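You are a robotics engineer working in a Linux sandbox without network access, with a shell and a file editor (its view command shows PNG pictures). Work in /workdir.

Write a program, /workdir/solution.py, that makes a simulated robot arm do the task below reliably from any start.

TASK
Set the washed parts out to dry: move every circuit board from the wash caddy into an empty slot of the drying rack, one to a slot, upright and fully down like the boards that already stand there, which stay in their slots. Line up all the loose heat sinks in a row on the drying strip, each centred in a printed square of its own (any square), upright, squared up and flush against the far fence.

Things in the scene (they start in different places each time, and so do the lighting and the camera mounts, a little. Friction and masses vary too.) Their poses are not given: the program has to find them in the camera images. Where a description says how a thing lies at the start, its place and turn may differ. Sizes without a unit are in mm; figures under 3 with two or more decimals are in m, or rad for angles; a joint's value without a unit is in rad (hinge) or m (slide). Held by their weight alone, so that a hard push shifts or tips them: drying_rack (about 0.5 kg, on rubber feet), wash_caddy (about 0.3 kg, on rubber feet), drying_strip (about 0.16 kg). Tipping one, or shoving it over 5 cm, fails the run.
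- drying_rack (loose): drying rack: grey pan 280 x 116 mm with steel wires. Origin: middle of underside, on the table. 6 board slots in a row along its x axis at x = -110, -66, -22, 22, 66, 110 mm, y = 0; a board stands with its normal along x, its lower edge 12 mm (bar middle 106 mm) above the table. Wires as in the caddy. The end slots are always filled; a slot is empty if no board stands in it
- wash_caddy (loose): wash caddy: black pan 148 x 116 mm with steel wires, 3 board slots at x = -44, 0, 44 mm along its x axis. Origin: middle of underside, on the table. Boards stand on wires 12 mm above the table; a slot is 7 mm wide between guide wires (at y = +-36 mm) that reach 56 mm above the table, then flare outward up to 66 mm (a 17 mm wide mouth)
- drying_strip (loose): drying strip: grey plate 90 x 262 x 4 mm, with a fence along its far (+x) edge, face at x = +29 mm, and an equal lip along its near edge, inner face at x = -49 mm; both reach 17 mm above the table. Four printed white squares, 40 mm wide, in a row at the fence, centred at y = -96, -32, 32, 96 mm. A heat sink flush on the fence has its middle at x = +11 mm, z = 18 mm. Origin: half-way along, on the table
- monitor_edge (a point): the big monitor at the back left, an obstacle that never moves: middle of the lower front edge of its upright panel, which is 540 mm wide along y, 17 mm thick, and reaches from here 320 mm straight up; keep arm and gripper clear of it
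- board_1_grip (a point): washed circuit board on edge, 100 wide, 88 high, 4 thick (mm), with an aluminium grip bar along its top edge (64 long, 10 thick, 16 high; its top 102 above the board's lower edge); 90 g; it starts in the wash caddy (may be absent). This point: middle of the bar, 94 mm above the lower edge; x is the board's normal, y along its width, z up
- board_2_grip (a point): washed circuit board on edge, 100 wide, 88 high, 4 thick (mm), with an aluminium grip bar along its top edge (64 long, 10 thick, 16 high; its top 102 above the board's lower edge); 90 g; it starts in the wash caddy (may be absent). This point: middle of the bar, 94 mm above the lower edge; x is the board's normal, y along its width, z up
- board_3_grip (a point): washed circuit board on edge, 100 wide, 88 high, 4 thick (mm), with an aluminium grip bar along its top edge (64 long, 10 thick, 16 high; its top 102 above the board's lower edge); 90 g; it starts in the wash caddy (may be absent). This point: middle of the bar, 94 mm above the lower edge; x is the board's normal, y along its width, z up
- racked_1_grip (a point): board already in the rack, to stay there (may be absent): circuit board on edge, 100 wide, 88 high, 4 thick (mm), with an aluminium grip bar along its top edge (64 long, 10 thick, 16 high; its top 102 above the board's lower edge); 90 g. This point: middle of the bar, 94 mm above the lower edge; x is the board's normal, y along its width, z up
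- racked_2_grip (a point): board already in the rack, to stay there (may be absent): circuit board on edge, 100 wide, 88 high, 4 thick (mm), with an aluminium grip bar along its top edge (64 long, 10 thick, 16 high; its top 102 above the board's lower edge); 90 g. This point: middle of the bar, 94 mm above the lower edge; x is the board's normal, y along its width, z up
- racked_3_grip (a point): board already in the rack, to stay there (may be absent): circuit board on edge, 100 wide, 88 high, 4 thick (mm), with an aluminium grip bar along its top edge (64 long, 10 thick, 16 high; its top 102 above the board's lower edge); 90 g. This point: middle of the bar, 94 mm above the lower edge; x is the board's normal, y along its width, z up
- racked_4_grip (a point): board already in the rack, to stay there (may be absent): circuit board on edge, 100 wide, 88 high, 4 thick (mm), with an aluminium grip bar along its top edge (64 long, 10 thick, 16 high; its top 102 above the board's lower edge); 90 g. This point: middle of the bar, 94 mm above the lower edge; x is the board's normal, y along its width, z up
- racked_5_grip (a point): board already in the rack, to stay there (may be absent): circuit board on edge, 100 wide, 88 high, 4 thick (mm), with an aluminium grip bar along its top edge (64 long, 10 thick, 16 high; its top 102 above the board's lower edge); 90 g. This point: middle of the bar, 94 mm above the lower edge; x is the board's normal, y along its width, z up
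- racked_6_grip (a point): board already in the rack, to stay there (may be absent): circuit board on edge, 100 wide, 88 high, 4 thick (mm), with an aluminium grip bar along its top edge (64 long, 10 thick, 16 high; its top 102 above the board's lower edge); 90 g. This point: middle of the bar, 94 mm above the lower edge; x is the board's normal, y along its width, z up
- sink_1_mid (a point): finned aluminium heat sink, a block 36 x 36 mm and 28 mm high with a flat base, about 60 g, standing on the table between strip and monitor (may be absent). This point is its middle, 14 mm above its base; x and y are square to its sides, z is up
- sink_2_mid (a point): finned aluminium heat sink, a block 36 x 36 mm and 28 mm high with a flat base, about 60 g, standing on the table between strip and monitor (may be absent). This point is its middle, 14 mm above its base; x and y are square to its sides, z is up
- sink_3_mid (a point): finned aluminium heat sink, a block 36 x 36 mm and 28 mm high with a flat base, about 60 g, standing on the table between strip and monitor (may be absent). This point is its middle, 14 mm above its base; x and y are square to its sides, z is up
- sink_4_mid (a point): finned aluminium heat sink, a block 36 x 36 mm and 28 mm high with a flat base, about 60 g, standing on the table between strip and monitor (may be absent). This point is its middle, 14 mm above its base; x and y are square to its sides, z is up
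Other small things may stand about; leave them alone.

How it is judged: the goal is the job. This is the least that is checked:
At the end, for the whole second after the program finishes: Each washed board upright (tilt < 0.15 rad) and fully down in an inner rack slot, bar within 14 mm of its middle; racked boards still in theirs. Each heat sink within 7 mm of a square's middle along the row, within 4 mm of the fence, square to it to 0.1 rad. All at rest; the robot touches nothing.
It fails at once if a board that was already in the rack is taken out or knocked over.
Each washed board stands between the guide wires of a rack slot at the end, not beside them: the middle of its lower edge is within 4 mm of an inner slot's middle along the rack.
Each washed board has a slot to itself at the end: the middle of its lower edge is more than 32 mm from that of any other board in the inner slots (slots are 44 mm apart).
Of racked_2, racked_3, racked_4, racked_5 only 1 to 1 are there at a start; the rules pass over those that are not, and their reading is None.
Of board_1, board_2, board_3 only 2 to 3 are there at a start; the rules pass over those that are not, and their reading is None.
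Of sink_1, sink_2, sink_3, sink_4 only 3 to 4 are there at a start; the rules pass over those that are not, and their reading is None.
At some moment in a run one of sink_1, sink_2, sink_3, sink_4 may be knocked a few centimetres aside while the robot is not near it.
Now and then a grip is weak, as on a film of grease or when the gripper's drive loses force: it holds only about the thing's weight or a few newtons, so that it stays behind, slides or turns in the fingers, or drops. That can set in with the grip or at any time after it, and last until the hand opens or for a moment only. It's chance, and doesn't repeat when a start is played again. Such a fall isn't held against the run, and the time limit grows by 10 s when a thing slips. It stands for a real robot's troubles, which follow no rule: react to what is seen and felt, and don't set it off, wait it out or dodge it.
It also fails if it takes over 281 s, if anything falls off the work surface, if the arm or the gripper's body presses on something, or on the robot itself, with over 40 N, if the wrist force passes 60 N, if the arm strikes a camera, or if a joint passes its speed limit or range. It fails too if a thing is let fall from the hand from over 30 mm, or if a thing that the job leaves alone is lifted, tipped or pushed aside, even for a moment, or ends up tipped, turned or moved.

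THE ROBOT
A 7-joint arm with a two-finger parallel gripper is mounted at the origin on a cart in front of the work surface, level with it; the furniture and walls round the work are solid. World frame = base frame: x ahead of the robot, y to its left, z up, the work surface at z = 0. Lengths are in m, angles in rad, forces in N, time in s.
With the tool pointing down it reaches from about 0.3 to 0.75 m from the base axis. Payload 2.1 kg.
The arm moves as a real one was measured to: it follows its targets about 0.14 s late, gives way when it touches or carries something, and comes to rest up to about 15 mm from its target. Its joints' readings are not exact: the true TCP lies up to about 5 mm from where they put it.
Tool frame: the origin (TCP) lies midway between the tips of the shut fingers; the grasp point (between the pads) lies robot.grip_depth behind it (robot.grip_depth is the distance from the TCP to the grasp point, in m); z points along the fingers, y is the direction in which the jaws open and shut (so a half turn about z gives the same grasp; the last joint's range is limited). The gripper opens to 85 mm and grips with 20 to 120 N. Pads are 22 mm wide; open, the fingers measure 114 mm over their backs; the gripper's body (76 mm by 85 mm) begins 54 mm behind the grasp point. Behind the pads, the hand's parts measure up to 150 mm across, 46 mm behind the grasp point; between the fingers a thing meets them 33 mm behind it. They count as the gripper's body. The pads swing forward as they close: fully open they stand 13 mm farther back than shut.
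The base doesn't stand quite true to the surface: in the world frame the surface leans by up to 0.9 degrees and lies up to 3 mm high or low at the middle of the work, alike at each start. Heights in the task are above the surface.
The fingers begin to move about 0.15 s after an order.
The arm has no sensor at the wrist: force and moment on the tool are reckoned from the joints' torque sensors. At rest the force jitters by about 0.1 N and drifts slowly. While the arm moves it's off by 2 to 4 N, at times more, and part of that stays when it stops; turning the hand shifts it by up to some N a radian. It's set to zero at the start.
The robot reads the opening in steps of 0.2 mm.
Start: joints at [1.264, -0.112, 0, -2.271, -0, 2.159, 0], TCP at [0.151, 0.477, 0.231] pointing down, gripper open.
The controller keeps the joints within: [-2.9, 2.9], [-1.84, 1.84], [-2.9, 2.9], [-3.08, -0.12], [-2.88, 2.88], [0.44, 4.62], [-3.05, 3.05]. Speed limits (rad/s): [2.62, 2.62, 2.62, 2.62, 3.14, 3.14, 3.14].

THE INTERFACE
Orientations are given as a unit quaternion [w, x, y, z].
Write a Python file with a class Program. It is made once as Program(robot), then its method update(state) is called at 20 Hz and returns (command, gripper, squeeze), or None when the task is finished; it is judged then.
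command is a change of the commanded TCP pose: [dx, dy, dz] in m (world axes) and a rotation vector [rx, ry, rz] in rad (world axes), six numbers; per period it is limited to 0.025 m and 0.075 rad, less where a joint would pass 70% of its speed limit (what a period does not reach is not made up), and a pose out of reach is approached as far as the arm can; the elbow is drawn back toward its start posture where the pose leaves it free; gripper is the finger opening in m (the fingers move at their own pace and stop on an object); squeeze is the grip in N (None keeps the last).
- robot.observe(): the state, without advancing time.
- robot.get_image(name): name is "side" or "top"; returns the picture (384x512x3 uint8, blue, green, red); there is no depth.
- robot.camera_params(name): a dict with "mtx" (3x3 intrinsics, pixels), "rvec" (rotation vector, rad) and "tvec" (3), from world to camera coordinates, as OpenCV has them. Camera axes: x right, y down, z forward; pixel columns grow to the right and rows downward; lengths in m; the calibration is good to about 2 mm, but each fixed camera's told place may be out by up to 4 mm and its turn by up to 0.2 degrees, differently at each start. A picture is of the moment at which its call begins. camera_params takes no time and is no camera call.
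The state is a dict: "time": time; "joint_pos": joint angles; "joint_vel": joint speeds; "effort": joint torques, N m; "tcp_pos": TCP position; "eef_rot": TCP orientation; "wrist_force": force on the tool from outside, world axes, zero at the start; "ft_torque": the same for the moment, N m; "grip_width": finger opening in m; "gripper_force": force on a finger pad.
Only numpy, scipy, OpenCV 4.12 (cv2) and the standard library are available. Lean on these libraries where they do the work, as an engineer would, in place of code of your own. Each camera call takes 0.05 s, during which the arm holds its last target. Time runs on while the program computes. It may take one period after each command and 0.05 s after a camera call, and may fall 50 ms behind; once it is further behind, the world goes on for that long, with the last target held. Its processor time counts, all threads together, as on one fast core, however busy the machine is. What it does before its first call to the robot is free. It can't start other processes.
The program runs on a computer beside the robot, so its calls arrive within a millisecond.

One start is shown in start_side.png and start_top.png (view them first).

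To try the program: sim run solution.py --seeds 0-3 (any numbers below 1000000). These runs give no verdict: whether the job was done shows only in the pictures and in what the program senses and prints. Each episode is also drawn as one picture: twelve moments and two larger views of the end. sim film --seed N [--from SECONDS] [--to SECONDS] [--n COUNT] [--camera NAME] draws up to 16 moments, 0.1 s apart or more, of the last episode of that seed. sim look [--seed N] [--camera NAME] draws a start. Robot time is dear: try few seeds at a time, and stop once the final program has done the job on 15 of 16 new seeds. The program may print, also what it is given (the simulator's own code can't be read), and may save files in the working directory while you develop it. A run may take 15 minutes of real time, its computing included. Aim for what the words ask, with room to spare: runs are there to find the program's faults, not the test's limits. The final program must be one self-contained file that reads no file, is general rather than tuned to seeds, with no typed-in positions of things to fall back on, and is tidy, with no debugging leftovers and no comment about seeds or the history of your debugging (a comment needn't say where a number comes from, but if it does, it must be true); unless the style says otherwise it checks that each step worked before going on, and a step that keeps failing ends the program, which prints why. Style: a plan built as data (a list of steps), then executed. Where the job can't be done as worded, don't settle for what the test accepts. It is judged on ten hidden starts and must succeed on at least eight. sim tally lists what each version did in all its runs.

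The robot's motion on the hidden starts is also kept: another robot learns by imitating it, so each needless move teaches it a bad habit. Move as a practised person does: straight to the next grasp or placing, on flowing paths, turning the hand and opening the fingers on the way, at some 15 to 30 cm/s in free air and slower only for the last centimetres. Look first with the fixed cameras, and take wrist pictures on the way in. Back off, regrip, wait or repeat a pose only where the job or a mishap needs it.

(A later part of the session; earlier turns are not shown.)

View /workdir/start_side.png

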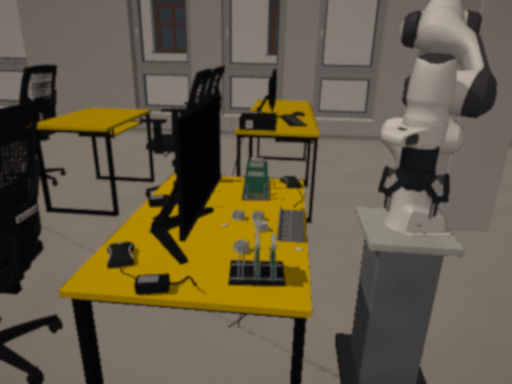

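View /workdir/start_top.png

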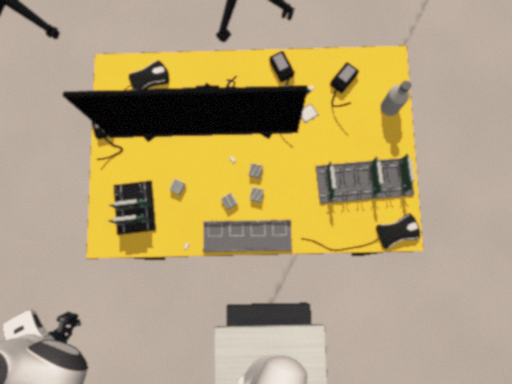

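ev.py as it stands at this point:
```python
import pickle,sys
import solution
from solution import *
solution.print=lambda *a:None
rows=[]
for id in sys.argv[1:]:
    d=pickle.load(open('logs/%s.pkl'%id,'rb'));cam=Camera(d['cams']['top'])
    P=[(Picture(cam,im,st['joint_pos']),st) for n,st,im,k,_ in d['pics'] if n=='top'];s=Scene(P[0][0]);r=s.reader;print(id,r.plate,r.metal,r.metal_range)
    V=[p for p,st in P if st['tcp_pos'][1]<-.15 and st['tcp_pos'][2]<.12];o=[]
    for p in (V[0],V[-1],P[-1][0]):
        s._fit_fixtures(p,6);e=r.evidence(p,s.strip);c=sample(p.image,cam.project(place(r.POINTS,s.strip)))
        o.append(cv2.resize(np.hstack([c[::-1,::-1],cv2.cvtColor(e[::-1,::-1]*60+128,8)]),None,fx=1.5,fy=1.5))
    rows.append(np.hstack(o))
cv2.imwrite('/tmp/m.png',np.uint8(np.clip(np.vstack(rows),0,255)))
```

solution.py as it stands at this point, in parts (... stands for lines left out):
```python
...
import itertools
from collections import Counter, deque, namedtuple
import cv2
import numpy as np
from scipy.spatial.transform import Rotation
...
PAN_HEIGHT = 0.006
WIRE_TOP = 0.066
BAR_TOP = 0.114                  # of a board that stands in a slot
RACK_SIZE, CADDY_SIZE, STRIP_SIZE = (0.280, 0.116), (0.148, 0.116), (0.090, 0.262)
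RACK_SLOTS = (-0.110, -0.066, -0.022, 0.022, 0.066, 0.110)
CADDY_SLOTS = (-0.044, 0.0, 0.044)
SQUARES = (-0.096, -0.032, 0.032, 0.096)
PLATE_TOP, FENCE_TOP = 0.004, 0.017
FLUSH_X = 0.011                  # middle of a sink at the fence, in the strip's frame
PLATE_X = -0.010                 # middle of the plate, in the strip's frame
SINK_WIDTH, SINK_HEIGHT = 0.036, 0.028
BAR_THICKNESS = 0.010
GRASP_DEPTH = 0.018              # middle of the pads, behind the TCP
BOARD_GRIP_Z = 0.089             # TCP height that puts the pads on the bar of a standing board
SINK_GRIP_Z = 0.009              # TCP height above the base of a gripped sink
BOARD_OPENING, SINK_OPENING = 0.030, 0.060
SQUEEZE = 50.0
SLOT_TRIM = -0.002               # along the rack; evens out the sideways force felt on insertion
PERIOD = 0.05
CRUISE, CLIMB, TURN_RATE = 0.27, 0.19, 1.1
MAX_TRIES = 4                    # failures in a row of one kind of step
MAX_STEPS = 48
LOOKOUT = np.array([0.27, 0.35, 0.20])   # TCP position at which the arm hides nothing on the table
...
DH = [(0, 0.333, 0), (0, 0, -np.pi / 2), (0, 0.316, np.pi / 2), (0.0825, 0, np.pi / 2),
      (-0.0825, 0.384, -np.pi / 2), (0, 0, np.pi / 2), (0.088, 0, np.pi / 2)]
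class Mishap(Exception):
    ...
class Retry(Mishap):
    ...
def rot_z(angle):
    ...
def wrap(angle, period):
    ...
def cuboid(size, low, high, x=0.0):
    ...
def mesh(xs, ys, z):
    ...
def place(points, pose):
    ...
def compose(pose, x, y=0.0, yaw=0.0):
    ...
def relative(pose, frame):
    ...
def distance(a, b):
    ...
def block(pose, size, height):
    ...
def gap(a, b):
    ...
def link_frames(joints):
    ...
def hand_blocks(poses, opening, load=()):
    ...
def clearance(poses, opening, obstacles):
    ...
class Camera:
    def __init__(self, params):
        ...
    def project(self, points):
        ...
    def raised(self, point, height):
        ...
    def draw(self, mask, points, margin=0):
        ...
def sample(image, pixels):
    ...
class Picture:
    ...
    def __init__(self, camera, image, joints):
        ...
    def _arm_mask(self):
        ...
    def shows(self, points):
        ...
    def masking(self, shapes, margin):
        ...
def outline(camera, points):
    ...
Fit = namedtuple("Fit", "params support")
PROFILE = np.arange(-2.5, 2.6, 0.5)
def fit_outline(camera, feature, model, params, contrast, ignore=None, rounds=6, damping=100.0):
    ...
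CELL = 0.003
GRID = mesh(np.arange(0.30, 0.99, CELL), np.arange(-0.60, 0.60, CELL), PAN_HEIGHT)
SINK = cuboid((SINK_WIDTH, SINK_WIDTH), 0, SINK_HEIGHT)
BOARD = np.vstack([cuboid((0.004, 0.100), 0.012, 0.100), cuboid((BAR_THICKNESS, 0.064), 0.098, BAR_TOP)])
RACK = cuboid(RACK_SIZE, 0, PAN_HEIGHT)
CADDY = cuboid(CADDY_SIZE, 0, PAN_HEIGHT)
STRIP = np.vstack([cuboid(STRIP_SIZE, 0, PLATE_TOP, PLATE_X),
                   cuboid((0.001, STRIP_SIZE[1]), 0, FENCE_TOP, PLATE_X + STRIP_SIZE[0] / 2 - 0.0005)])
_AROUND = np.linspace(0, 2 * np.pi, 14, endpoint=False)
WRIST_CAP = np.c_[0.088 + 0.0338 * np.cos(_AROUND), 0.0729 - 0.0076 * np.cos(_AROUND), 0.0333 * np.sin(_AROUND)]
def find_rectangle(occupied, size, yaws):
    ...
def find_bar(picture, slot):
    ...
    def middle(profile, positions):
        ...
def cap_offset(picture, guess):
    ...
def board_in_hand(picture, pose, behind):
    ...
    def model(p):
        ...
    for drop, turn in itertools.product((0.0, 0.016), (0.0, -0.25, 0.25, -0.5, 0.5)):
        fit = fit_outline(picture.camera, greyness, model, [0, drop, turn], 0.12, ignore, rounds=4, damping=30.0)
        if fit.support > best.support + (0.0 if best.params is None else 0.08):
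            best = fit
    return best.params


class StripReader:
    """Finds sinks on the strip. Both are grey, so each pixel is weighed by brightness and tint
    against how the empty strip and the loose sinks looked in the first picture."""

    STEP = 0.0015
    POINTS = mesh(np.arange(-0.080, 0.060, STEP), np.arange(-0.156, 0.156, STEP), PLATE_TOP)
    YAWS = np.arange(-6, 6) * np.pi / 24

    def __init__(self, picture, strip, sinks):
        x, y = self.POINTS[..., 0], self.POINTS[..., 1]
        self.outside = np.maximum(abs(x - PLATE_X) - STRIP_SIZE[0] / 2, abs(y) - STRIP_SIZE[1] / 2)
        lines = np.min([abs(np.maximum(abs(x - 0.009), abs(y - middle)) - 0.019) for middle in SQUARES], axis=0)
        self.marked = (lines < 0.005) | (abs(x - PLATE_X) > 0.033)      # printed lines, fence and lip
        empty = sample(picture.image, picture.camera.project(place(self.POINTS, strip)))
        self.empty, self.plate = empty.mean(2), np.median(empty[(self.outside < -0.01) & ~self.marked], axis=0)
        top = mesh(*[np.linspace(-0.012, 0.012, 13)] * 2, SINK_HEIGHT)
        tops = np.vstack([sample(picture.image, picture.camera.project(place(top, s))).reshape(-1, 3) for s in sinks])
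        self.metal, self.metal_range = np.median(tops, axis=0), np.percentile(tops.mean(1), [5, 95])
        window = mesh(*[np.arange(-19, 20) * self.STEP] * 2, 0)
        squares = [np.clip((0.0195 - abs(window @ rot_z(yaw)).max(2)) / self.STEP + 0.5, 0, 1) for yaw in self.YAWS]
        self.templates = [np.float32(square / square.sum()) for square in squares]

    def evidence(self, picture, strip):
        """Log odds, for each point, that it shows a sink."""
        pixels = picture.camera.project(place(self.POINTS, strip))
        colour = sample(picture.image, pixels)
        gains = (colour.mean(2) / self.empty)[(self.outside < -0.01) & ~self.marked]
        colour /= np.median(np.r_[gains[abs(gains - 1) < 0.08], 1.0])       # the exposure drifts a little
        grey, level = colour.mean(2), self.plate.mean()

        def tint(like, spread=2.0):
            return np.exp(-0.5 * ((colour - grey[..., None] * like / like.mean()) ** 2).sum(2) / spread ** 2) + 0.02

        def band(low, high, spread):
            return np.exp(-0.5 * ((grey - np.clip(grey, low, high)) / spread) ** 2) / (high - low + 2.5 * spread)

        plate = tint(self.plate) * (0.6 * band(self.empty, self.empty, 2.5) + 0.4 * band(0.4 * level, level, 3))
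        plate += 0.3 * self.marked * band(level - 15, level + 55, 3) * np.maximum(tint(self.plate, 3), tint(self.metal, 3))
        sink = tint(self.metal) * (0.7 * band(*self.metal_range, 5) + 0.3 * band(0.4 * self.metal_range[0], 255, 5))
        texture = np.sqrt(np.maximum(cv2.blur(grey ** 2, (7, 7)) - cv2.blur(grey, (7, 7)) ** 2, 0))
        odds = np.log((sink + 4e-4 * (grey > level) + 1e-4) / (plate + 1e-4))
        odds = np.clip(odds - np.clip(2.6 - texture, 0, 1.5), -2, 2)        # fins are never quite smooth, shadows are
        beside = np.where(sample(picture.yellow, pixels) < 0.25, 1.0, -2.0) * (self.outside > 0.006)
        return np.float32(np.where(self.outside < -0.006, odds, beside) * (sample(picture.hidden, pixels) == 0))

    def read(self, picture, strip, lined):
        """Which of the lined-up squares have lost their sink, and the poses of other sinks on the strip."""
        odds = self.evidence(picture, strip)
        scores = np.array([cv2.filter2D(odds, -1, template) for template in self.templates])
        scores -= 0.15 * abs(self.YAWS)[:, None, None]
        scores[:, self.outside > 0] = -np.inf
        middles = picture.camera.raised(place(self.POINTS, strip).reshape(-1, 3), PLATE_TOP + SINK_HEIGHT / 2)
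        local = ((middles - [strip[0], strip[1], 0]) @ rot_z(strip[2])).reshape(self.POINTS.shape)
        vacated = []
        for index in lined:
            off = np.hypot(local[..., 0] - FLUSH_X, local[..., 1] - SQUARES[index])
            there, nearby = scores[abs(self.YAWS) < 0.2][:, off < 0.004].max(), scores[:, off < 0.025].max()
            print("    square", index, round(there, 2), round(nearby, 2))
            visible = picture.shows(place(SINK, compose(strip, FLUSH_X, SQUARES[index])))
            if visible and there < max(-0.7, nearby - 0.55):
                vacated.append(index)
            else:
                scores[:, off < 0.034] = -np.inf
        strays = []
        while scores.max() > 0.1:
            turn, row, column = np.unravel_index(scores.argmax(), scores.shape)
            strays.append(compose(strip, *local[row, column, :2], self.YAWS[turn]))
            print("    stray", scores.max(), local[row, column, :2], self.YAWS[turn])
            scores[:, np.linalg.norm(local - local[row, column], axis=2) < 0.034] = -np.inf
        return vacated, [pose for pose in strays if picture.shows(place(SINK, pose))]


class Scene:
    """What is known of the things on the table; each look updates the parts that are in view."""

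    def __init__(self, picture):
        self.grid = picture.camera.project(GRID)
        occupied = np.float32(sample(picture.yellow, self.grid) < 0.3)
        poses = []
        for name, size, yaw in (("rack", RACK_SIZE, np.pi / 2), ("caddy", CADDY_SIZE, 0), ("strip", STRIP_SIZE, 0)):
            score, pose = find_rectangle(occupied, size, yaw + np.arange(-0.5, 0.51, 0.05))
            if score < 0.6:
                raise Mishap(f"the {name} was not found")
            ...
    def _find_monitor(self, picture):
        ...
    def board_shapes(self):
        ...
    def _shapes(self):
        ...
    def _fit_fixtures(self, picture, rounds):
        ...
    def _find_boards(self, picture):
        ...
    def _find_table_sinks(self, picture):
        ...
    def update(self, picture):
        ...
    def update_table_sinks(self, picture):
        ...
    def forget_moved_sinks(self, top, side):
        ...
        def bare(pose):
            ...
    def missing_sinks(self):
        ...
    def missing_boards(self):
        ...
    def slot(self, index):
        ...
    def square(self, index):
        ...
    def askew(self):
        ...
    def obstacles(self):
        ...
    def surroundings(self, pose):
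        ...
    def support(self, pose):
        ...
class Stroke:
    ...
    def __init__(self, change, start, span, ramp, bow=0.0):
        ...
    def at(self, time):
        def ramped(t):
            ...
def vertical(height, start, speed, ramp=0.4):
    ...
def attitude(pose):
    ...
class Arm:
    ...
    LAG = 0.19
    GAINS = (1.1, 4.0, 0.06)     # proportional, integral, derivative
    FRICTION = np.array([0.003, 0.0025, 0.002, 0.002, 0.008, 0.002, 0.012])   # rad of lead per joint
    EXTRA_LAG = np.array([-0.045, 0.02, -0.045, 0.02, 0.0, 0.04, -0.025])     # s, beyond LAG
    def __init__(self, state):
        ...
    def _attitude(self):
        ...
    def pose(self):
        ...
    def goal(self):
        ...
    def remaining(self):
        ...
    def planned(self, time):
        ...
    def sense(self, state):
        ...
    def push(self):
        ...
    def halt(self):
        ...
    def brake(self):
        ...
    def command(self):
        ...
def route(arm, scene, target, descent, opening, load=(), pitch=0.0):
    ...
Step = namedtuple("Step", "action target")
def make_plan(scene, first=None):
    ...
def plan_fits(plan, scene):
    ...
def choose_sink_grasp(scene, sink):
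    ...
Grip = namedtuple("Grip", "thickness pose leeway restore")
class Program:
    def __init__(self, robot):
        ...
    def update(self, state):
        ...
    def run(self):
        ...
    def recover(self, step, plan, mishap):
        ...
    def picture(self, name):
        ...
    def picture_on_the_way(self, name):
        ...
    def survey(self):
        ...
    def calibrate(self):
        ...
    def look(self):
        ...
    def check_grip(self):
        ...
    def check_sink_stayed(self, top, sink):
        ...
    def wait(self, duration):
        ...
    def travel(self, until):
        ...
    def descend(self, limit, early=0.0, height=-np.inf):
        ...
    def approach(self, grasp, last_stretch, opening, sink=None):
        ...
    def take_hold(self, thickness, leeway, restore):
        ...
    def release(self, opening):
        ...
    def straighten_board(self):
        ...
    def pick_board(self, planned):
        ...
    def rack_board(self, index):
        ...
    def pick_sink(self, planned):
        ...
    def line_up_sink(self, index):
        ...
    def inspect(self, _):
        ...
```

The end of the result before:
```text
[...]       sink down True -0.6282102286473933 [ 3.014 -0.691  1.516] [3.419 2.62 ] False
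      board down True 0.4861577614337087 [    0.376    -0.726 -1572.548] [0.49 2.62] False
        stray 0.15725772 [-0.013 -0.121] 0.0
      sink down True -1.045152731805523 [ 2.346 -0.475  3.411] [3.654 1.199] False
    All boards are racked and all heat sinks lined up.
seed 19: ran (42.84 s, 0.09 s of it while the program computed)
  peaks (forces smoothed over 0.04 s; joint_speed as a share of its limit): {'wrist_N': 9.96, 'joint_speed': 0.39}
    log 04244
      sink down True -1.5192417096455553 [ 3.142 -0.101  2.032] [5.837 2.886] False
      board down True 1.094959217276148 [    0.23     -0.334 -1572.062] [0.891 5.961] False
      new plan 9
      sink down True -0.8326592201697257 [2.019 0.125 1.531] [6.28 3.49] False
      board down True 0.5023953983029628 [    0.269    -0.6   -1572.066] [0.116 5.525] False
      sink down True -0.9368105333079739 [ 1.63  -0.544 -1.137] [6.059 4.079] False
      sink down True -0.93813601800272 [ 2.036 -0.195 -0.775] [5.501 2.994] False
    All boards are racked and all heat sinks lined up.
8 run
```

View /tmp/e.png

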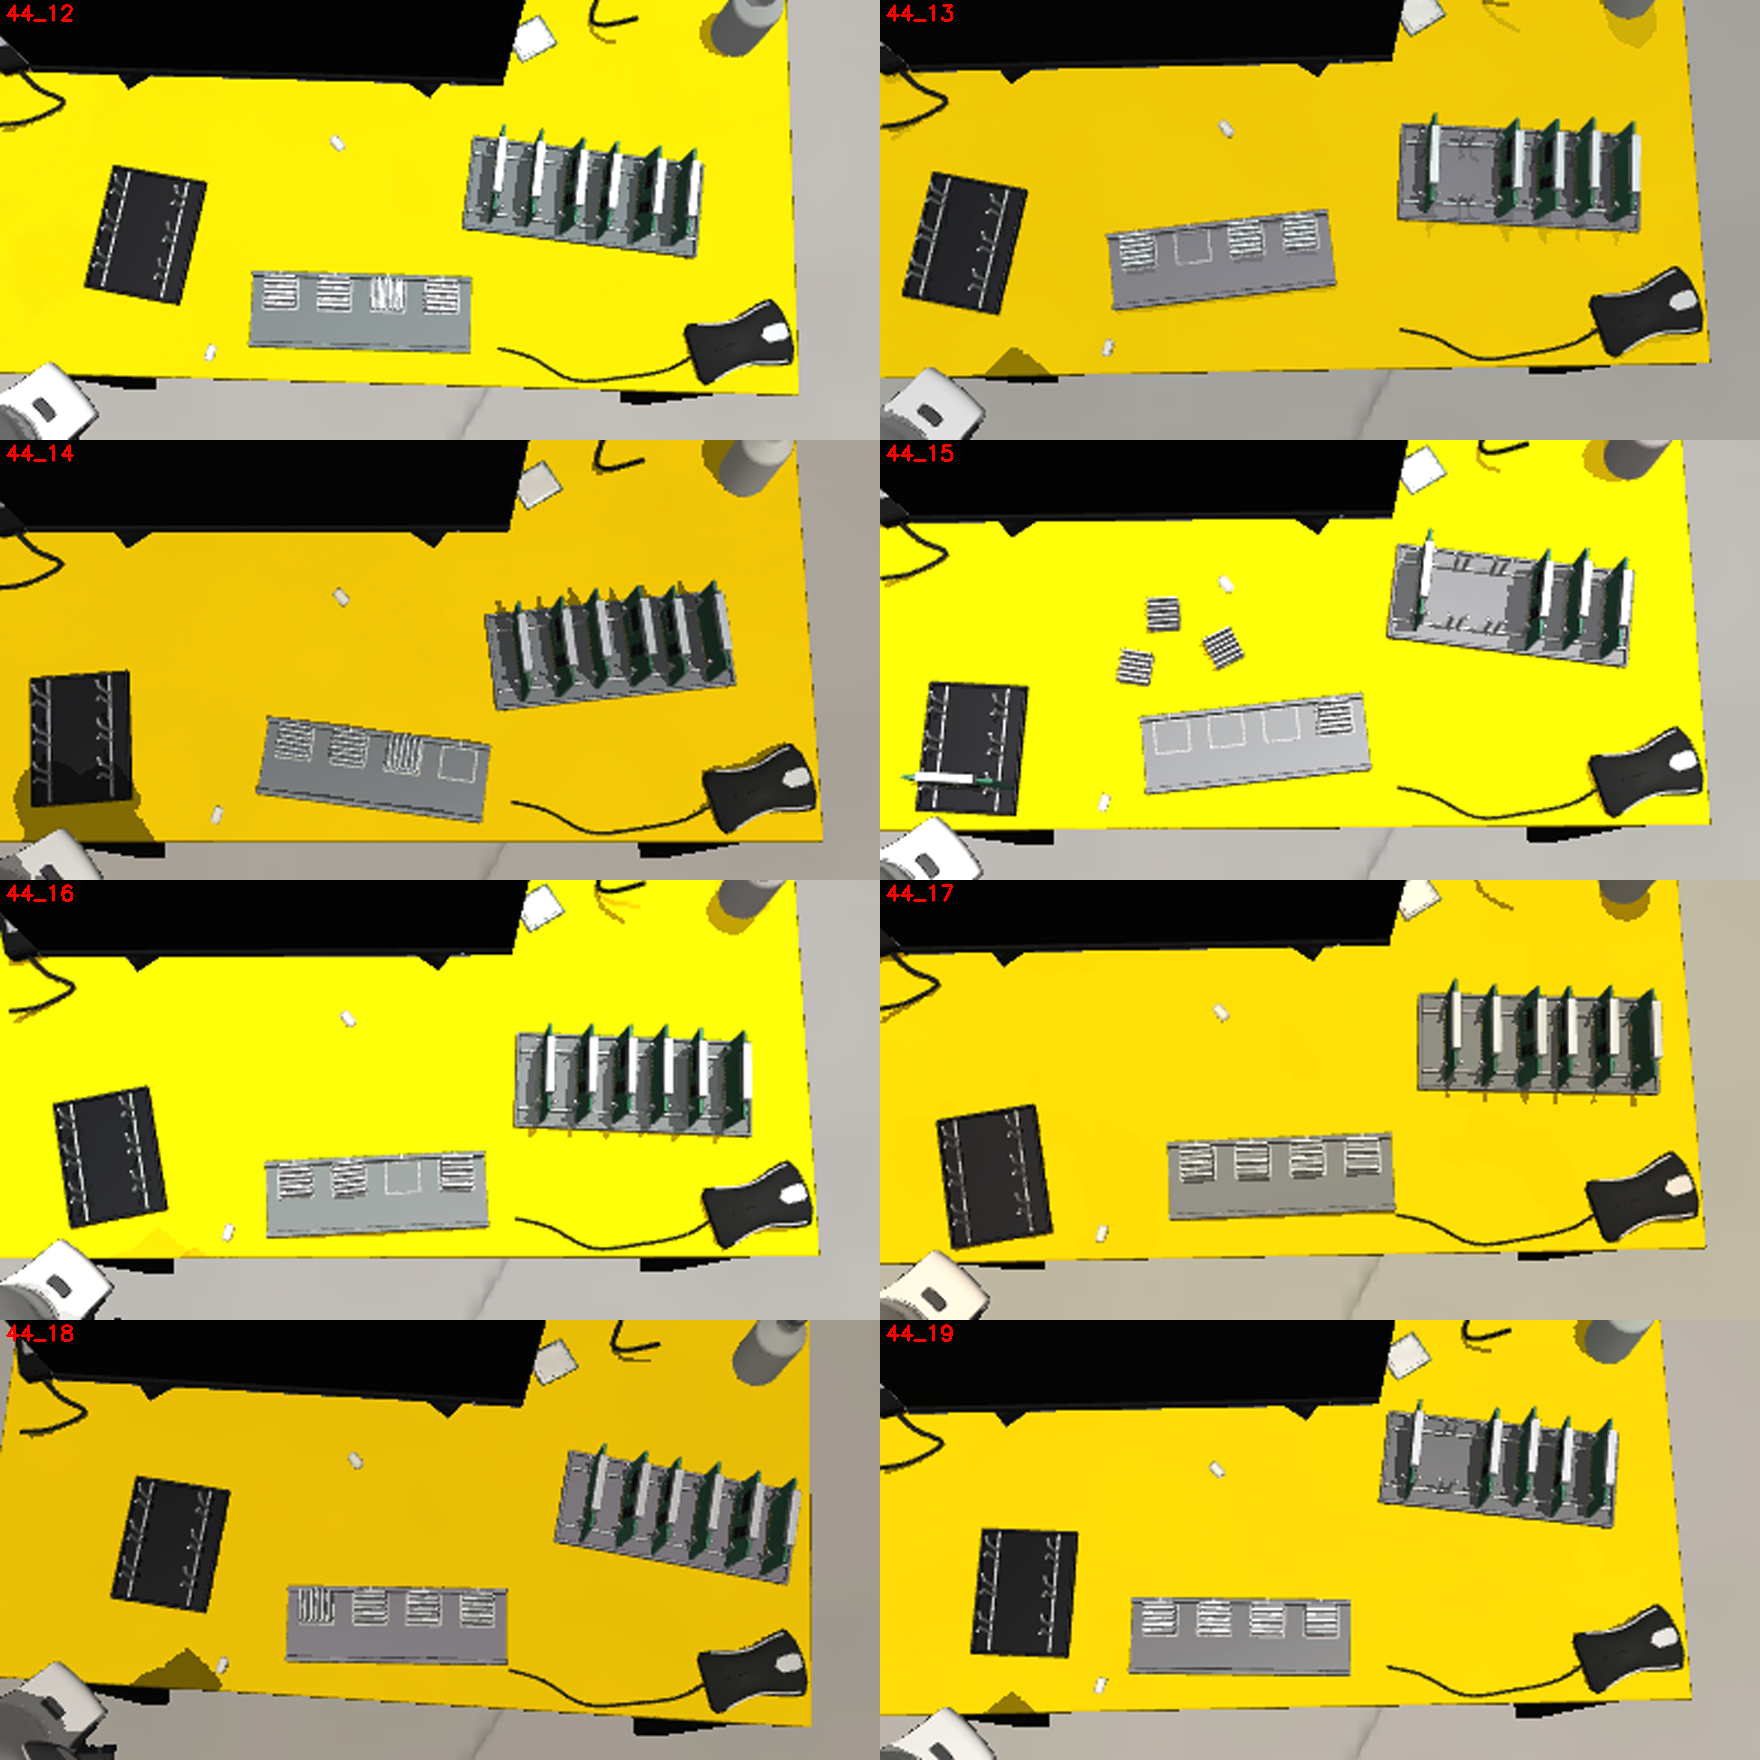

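```bash
cd /workdir; cat > ev.py <<'E'
import pickle,sys
import solution
from solution import *
solution.print=lambda *a:None
o=[]
for id in sys.argv[1:]:
    d=pickle.load(open('logs/%s.pkl'%id,'rb'));cam=Camera(d['cams']['top'])
    P=[(Picture(cam,im,st['joint_pos']),st) for n,st,im,k,_ in d['pics'] if n=='top'];s=Scene(P[0][0]);r=s.reader;print(id,r.plate,r.metal,r.metal_range)
    for p,st in P[1:]:
        if (st['tcp_pos'][2]>.12 and st['tcp_pos'][0]>.3) or abs(st['tcp_pos'][1]-.06)<.19: continue
        s._fit_fixtures(p,6);e=r.evidence(p,s.strip);c=sample(p.image,cam.project(place(r.POINTS,s.strip)))
        o.append(cv2.resize(np.hstack([c[::-1,::-1],cv2.cvtColor(e[::-1,::-1]*60+128,8)]),None,fx=1.5,fy=1.5));cv2.putText(o[-1],'%s %.1f'%(id,st['time']),(3,14),0,.5,(0,0,255),1)
while len(o)%3:o.append(o[0]*0)
cv2.imwrite('/tmp/m.png',np.uint8(np.clip(np.vstack([np.hstack(o[i:i+3]) for i in range(0,len(o),3)]),0,255)))
E
python3 ev.py 35921 79093 93536; awk '/^seed (14|15):/{p=1} /^seed (16):/{p=0} p' out.txt | grep -v "down\|grasp" | cut -c1-90
```

View /tmp/m.png

```text
35921 [167.89844 168.96094 171.40625] [128.06543 139.73438 143.18652] [115.30607033 159.13297272]
79093 [138.30176 132.20312 132.79688] [148.91992 144.13281 146.08984] [128.70950165 165.33918762]
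93536 [116.078125 122.75     126.921875] [123.30469 131.71875 135.97852] [110.94856644 141.98551559]
seed 14: ran (60.71 s, 0.16 s of it while the program computed)
  peaks (forces smoothed over 0.04 s; joint_speed as a share of its limit): {'wrist_N': 14
  printed:
    log 79093
    0.0 Step(action='pick_board', target=array([0.515, 0.408, 0.084]))
    2.9 Step(action='rack_board', target=1)
    8.3 Step(action='pick_sink', target=array([0.53 , 0.087, 0.071]))
    11.5 Step(action='line_up_sink', target=1)
        square 1 0.0 0.0
    14.1 Step(action='pick_board', target=array([0.472, 0.403, 0.084]))
        square 1 1.03 1.04
    17.5 Step(action='rack_board', target=2)
      in hand [ 0.005  0.011 -0.02 ]
        square 1 -1.12 -0.92
    22.6 Step(action='pick_sink', target=array([ 0.537,  0.164, -1.13 ]))
    26.0 Step(action='line_up_sink', target=2)
        square 2 -0.0 0.0
    28.7 Step(action='pick_board', target=array([0.428, 0.399, 0.084]))
        square 2 0.65 0.65
        stray 0.9625816 [ 0.008 -0.032] 0.0
    31.9 Step(action='rack_board', target=4)
        square 2 -0.09 -0.01
    37.0 Step(action='pick_sink', target=array([ 0.518,  0.269, -0.244]))
    40.5 Step(action='line_up_sink', target=3)
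        square 2 0.03 0.03
        square 3 0.0 0.0
        stray 1.2442144 [ 0.007 -0.032] 0.0
      new plan 3
    43.3 Step(action='pick_sink', target=array([ 0.443,  0.029, -0.108]))
    46.5 Step(action='line_up_sink', target=1)
        square 1 0.0 0.0
        square 2 0.0 0.0
        square 3 -0.78 -0.1
    49.9 Step(action='inspect', target=None)
        square 1 1.31 1.31
        square 2 -1.04 -0.16
        square 3 0.67 0.69
        stray 1.1508561 [-0.024  0.059] 0.0
      new plan 3
    52.1 Step(action='pick_sink', target=array([ 0.424,  0.123, -0.113]))
    54.6 Step(action='line_up_sink', target=2)
        square 1 0.05 0.05
        square 2 0.0 0.0
        square 3 -0.0 0.0
    57.2 Step(action='inspect', target=None)
        square 1 1.28 1.28
        square 2 1.06 1.06
        square 3 1.24 1.25
    All boards are racked and all heat sinks lined up.
seed 15: ran (24.95 s, 0.1 s of it while the program computed)
  peaks (forces smoothed over 0.04 s; joint_speed as a share of its limit): {'wrist_N': 19
  printed:
    log 35921
    0.0 Step(action='pick_sink', target=array([ 0.56 , -0.017, -0.133]))
    4.0 Step(action='line_up_sink', target=0)
        square 0 0.0 0.0
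        stray 0.2477441 [-0.039  0.086] -0.2617993877991494
    6.3 Step(action='pick_board', target=array([ 0.493,  0.393, -0.054]))
        square 0 -0.8 -0.66
    9.6 Step(action='rack_board', target=2)
        stray 1.6351519 [ 0.007 -0.073] -0.1308996938995747
      new plan 11
    14.8 Step(action='pick_sink', target=array([ 0.473, -0.004, -0.048]))
    pick_sink failed: a finger landed on something.
    17.4 Step(action='inspect', target=None)
    inspect failed: a heat sink cannot be found.
    19.9 Step(action='inspect', target=None)
    inspect failed: a heat sink cannot be found.
    21.1 Step(action='inspect', target=None)
    inspect failed: a heat sink cannot be found.
    22.4 Step(action='inspect', target=None)
    inspect failed: a heat sink cannot be found.
    Stopped: inspect keeps failing: a heat sink cannot be found.
```

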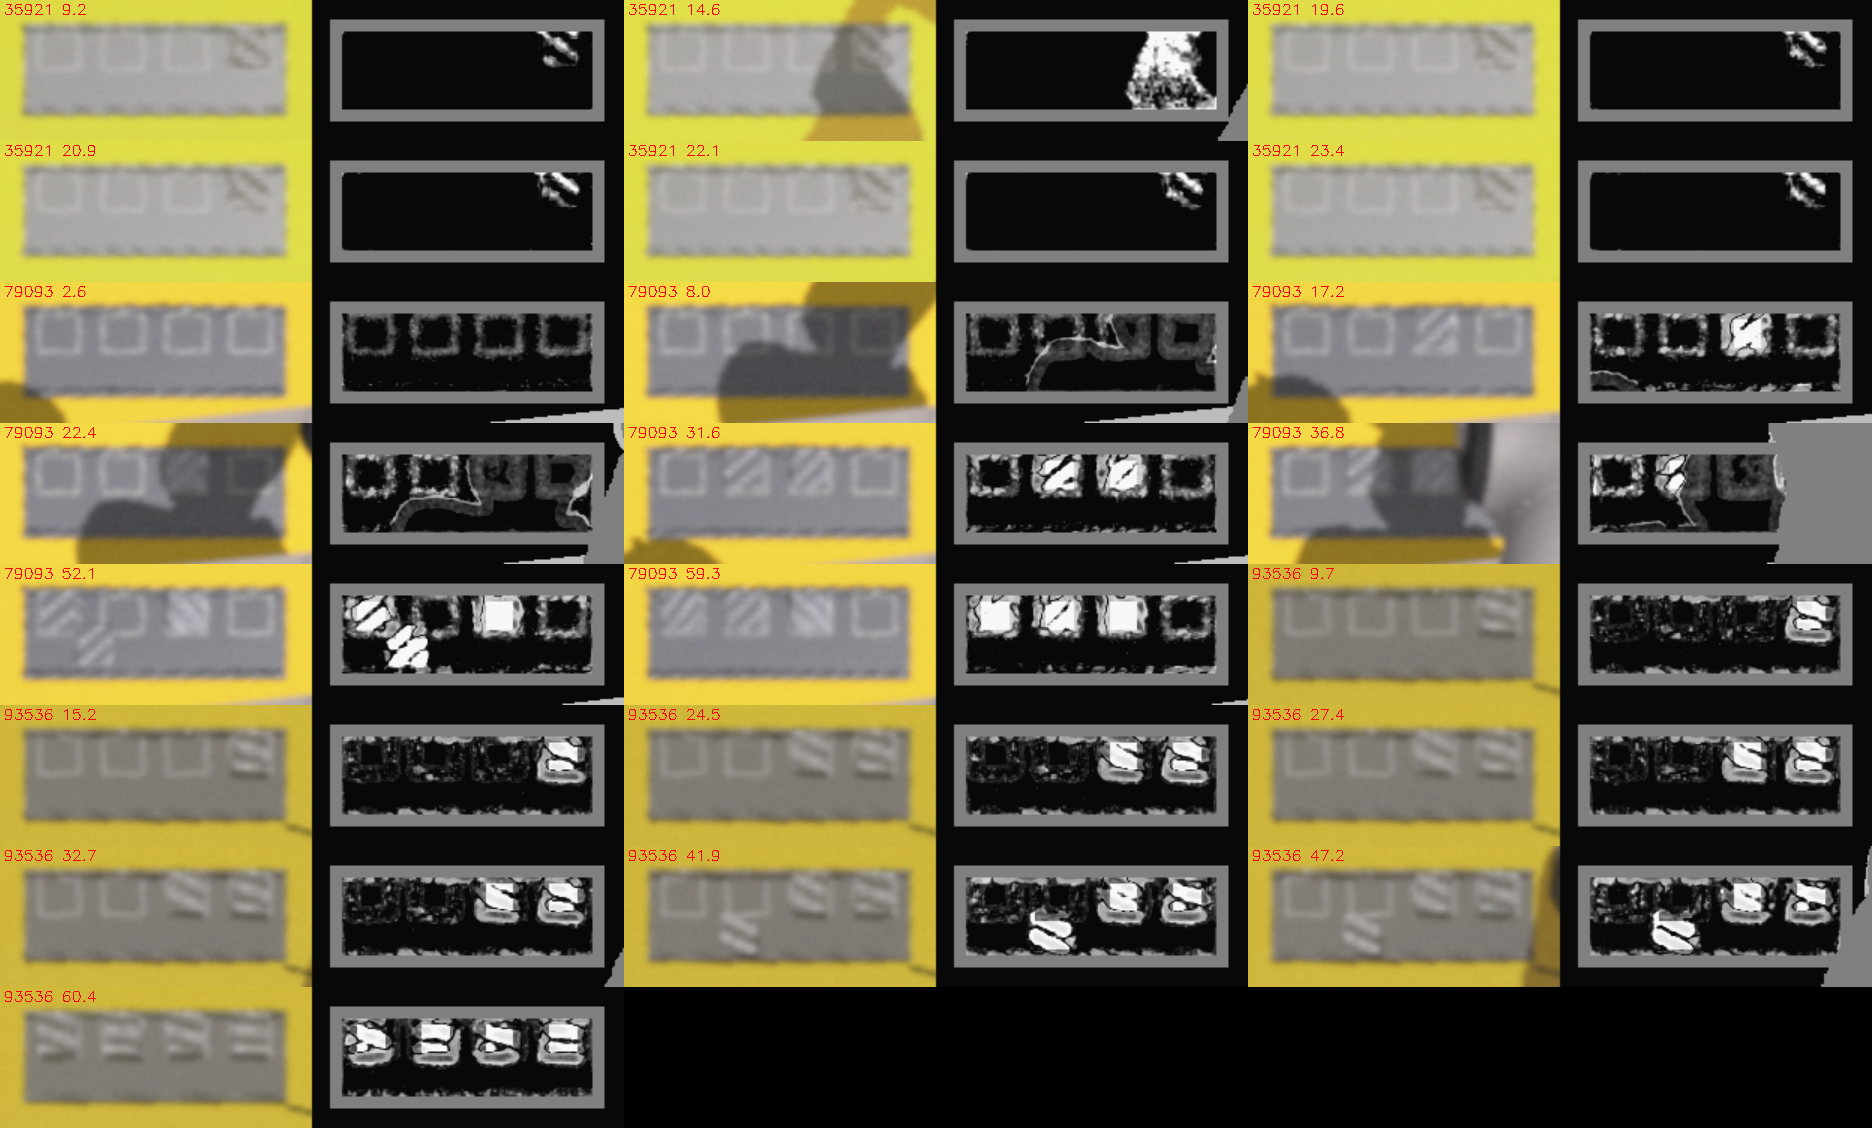

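```bash
cd /workdir; python3 - <<'E'
s=open('solution.py').read()
def between(a,b,new):
    global s
    i=s.index(a);j=s.index(b,i) if b else len(s)
    s=s[:i]+new+s[j:]
between("class StripReader","class Scene",'''class StripReader:
    """Finds sinks on the strip. Both are grey, so it goes by what has changed since the strip was empty."""

    STEP = 0.0015
    POINTS = mesh(np.arange(-0.095, 0.085, STEP), np.arange(-0.180, 0.180, STEP), PLATE_TOP)
    YAWS = np.arange(-6, 6) * np.pi / 24

    def __init__(self, picture, strip, sinks):
        x, y = self.POINTS[..., 0], self.POINTS[..., 1]
        self.outside = np.maximum(abs(x - PLATE_X) - STRIP_SIZE[0] / 2, abs(y) - STRIP_SIZE[1] / 2)
        lines = np.min([abs(np.maximum(abs(x - 0.009), abs(y - middle)) - 0.019) for middle in SQUARES], axis=0)
        self.marked = (lines < 0.005) | (abs(x - PLATE_X) > 0.033)      # printed lines, fence and lip
        self.plain = (self.outside < -0.01) & ~self.marked
        empty = sample(picture.image, picture.camera.project(place(self.POINTS, strip)))
        self.empty, self.plate = empty.mean(2), np.median(empty[self.plain], axis=0)
        top = mesh(*[np.linspace(-0.012, 0.012, 13)] * 2, SINK_HEIGHT)
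        self.darkest_metal = np.percentile([sample(picture.green, picture.camera.project(place(top, sink)))
                                            for sink in sinks], 5)
        window = mesh(*[np.arange(-19, 20) * self.STEP] * 2, 0)
        squares = [np.clip((0.0205 - abs(window @ rot_z(yaw)).max(2)) / self.STEP + 0.5, 0, 1) for yaw in self.YAWS]
        self.templates = [np.float32(square / square.sum()) for square in squares]

    def evidence(self, picture, strip):
        """For each point: how strongly it shows a sink (-1 to 1), and whether the arm hides or shades it."""
        pixels = picture.camera.project(place(self.POINTS, strip))
        colour, on_table = sample(picture.image, pixels), sample(picture.yellow, pixels) > 0.25
        gains = colour.mean(2) / self.empty
        exposure = np.median(np.r_[gains[self.plain & (abs(gains - 1) < 0.05)], 1.0])
        colour /= exposure
        grey, level = colour.mean(2), self.plate.mean()

        shade = cv2.morphologyEx(np.uint8(gains < 0.95 * exposure), cv2.MORPH_OPEN, np.ones((15, 15)))
        count, patches = cv2.connectedComponents(shade)
        large = np.bincount(patches[on_table], minlength=count) * self.STEP ** 2 > 0.0008
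        unsure = cv2.dilate(np.uint8(large[patches] & shade), np.ones((9, 9))) | sample(picture.hidden, pixels)

        tint = cv2.blur(colour - grey[..., None] * np.float32(self.plate / level), (5, 5))
        tint = np.linalg.norm(tint, axis=2) * np.where(self.marked, 0.5, 1.0)
        # Printed lines are thinner than a pixel, and come and go as the strip shifts.
        faded = grey - np.clip(grey, np.minimum(self.empty, level), np.maximum(self.empty, level + 12))
        change = np.where(self.marked, faded, grey - self.empty)
        change = np.sqrt(cv2.blur(change ** 2, (5, 5)).clip(0) + (2.5 * tint) ** 2)
        sink = np.clip((change - 5.5) / 3, np.where(self.marked, -0.5, -1), 1)
        own_shadow = (grey < min(level - 5, self.darkest_metal)) & (tint < 3)
        sink[own_shadow] = np.minimum(sink[own_shadow], -0.2)
        beside = np.where(on_table, -1.0, 0.5) * (self.outside > 0.006)
        return np.float32(np.where(self.outside < -0.006, sink, beside) * (unsure == 0)), unsure

    def read(self, picture, strip, lined):
        """Which of the lined-up squares have lost their sink, and the poses of other sinks on the strip."""
        evidence, unsure = self.evidence(picture, strip)
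        scores = np.array([cv2.filter2D(evidence, -1, template) for template in self.templates])
        scores -= 0.08 * abs(self.YAWS)[:, None, None]
        scores[:, self.outside > 0] = -np.inf
        unsure = cv2.blur(np.float32(unsure), (27, 27)) > 0.1
        middles = picture.camera.raised(place(self.POINTS, strip), PLATE_TOP + SINK_HEIGHT / 2)
        local = (middles - [strip[0], strip[1], 0]) @ rot_z(strip[2])
        vacated = []
        for index in lined:
            off = np.hypot(local[..., 0] - FLUSH_X, local[..., 1] - SQUARES[index])
            there, nearby = scores[abs(self.YAWS) < 0.2][:, off < 0.004].max(), scores[:, off < 0.025].max()
            print("    square", index, round(there, 2), round(nearby, 2), unsure[off < 0.004].any())
            if there < max(-0.25, nearby - 0.3) and not unsure[off < 0.004].any():
                vacated.append(index)
            else:
                scores[:, off < 0.034] = -np.inf
        strays = []
        while scores.max() > 0.05:
            turn, row, column = np.unravel_index(scores.argmax(), scores.shape)
            if not unsure[row, column]:
                strays.append(compose(strip, *local[row, column, :2], self.YAWS[turn]))
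                print("    stray", scores.max(), local[row, column, :2], self.YAWS[turn])
            scores[:, np.linalg.norm(local - local[row, column], axis=2) < 0.034] = -np.inf
        return vacated, strays


''')
open('solution.py','w').write(s)
E
cat > bench.py <<'E'
import pickle,sys,glob,time
import solution
from solution import *
L=[];solution.print=lambda *a:L.append(a)
o=[]
for f in sorted(glob.glob('logs/[0-9]*.pkl')):
    d=pickle.load(open(f,'rb'));cam=Camera(d['cams']['top'])
    if not any('sink down' in x for x in d['out']):continue
    P=[(Picture(cam,im,st['joint_pos']),st,k) for n,st,im,k,_ in d['pics'] if n=='top'];s=Scene(P[0][0]);r=s.reader;res=[]
    for p,st,k in P[1:]:
        if (st['tcp_pos'][2]>.12 and st['tcp_pos'][0]>.3) or abs(st['tcp_pos'][1]-.06)<.19: continue
        s._fit_fixtures(p,6);L.clear()
        lined={int(x[-2]) for x in d['out'][:k] if 'line_up_sink\'' in x}
        r.read(p,s.strip,range(4));sq=[(a[1],a[2],a[3],a[4]) for a in L if 'square' in a[0]];L.clear()
        t=time.time();v,_=r.read(p,s.strip,lined);t=time.time()-t
        res.append(' '.join('  ?  ' if u else ('[%.2f]' if i in lined else '%.2f')%a for i,a,b,u in sq)+(' VAC%s'%v if v else '')+''.join(' S%.2f(%.0f,%.0f)'%(a[1],*a[2]*1e3) for a in L if 'stray' in a[0]))
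    L.clear();r.read(p,s.strip,[]);print(f[5:10],'%.3f'%t,' '.join('(%.0f %.0f %.1f)'%(a[2][0]*1e3-11,wrap(a[2][1]*1e3-32,64),a[3]) for a in L));print('    '+'\n    '.join(res)) if len(sys.argv)>1 else 0
    e,_=r.evidence(p,s.strip);c=sample(p.image,cam.project(place(r.POINTS,s.strip)))
    o.append(cv2.resize(np.hstack([c[::-1,::-1],cv2.cvtColor(e[::-1,::-1]*127+128,8)]),None,fx=1.3,fy=1.3));cv2.putText(o[-1],f[5:10],(3,14),0,.5,(0,0,255),1)
while len(o)%3:o.append(o[0]*0)
cv2.imwrite('/tmp/m.png',np.uint8(np.clip(np.vstack([np.hstack(o[i:i+3]) for i in range(0,len(o),3)]),0,255)))
E
python3 bench.py v
```

View /tmp/m.png

```text
04244 0.028 (-1 -0 0.0) (-1 -0 0.0) (-1 -1 0.0) (-1 0 0.0)
    [0.87] -0.59 -0.61 -0.47
    [0.88] -0.59 -0.59 -0.36
    [0.87] [0.79] -0.59 -0.46
      ?   [0.80] -0.62 -0.34
    [0.80] [0.80] [0.82] [0.87]
25412 0.029 (-1 2 0.0) (-1 -1 0.0) (-1 1 0.0) (8 -31 0.0)
    -0.48 -0.47 -0.51 -0.60
      ?     ?   -0.52 -0.38
    [0.91] -0.40 -0.48 -0.58
    [0.92] -0.34 -0.35 -0.29
    [0.91] -0.36 -0.37 -0.53
      ?     ?   -0.44 -0.29
    [0.91] [0.87] -0.31 -0.52 S0.07(25,-64)
    [0.90] [0.88] -0.21 -0.27 S0.09(25,-64)
    [0.85] [0.83] -0.23 [0.72] S0.14(25,-64)
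35921 0.026 (-3 6 0.0)
    [0.86] -0.60 -0.61 -0.45
      ?     ?   -0.63 -0.41
    [0.79] -0.55 -0.62 -0.38
    [0.79] -0.53 -0.62 -0.38
    [0.80] -0.52 -0.61 -0.40
    [0.80] -0.54 -0.60 -0.36
45631 0.027 (-3 2 0.0) (-1 1 0.0) (-1 2 0.0) (-3 -1 0.0)
    [0.81] -0.45   ?     ?  
    [0.80] -0.48 -0.46 -0.55
    [0.79] [0.80] -0.40   ?  
    [0.77] [0.80] -0.49 -0.48
    [0.86] [0.74] [0.80] -0.52
    [0.85] [0.75] [0.83] -0.45
    [0.79] [0.84] [0.74] [0.73]
64296 0.027 (-7 3 0.0) (-6 -4 0.0) (-7 0 0.0)
    -0.62 -0.62 -0.63 -0.61
    -0.61 -0.62 -0.59 -0.60
    [0.82] -0.51 -0.56 -0.58
      ?   -0.51 -0.54 -0.60
    [0.77] -0.62 [0.66] -0.55
      ?     ?   [0.66] -0.56
    [0.83] -0.60 [0.73] [0.82]
64483 0.029 (-3 -1 0.0) (-3 0 0.0) (-1 0 0.0) (-1 1 0.0) (14 32 0.0) (8 31 0.0)
    [0.88] -0.46 -0.53   ?  
      ?   -0.50 -0.55 -0.60
    [0.84] [0.89] -0.47 -0.36
      ?   [0.87] -0.44 -0.38
    [0.89] [0.93] [0.83] -0.46
      ?     ?   [0.82] -0.45
    [0.88] [0.92] [0.89] [0.86] S0.09(25,-64)
70639 0.026 (-3 -4 0.0) (-3 -1 0.0) (-3 -1 0.0)
    -0.63 -0.61 -0.63 -0.63
      ?     ?   -0.63 -0.63
    -0.62 [0.76] -0.63 -0.62
    -0.11 [0.90] -0.63 -0.62 S1.00(-29,-79) S1.00(-29,-45) S0.84(4,-66) S0.11(-17,-12)
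    -0.61 [0.78] [0.84] -0.62
    -0.62 [0.79] [0.81] [0.87]
78498 0.027 (-9 -1 0.0) (-10 -5 0.0) (-10 -1 0.0) (7 30 0.0)
    -0.56 [0.60] -0.61 -0.61
    0.55 [0.60] -0.61 -0.60 S0.87(-34,-96) S0.58(1,-97)
    -0.62 [0.61] [0.72] -0.61
      ?   [0.68] [0.73] -0.60 S0.91(-31,-63) S0.70(4,-66)
    -0.59 [0.67] [0.70] [0.68] S0.08(-2,65)
79093 0.027 (-3 -3 0.0) (-1 -3 0.0) (-1 -3 0.0)
    -0.56 -0.56 -0.56 -0.57
      ?     ?     ?   -0.30
    -0.54 [0.66] -0.54 -0.52
      ?     ?   -0.38 -0.35
    -0.56 [0.64] [0.55] -0.48
      ?     ?     ?   -0.29
    -0.49 [0.89] [-0.50] [0.48] VAC[2] S0.76(-24,57)
    -0.56 [0.87] [0.64] [0.71]
81998 0.030 (-2 3 0.0) (-1 1 0.0) (-1 0 0.0) (-1 3 0.0) (-11 -31 0.1) (-16 -30 0.0) (-16 -28 0.0)
    [0.89] -0.15 -0.19   ?   S0.08(-15,-118) S0.07(12,-61)
    [0.88] -0.19 -0.27 -0.35 S0.08(-15,-118)
    [0.89] [0.88] -0.22 -0.33 S0.27(-2,-64) S0.08(-15,-118)
    [0.89] [0.88] -0.21 -0.34 S0.27(-2,-64) S0.09(-15,-118)
    [0.90] [0.90] [0.89] -0.23 S0.23(-2,-64) S0.22(-3,-1) S0.09(-17,-116)
    [0.89] [0.90] [0.89] -0.23 S0.23(-2,-64) S0.21(-3,-1) S0.07(-17,-116)
    [0.88] [0.92] [0.86] [0.89] S0.26(-2,-64) S0.22(-3,-1) S0.21(-3,63) S0.07(-15,-118)
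93536 0.026 (-10 1 0.0) (-8 1 0.0) (-10 1 0.0) (0 0 0.0)
    [0.51] -0.53 -0.52 -0.54
    [0.52] -0.55 -0.53 -0.50
    [0.50] [0.66] -0.52 -0.50
    [0.51] [0.67] -0.55 -0.52
    [0.54] [0.66] -0.55 -0.51
    [0.49] [0.63] [-0.39] -0.43 VAC[2] S0.85(-27,40)
    [0.58] [0.66] [-0.39] -0.43 VAC[2] S0.87(-27,42)
    [0.59] [0.52] [0.61] [0.52]
99348 0.026 (-3 7 0.0) (-2 0 0.0) (-2 1 0.0) (9 -31 0.0)
    [0.78] -0.54 -0.58 -0.62
    [0.76] -0.56 -0.58 -0.50
    [0.82] [0.83] -0.60 -0.56
    [0.80] [0.84] -0.58 -0.49
    [0.78] [0.76] -0.53 [0.81]
```

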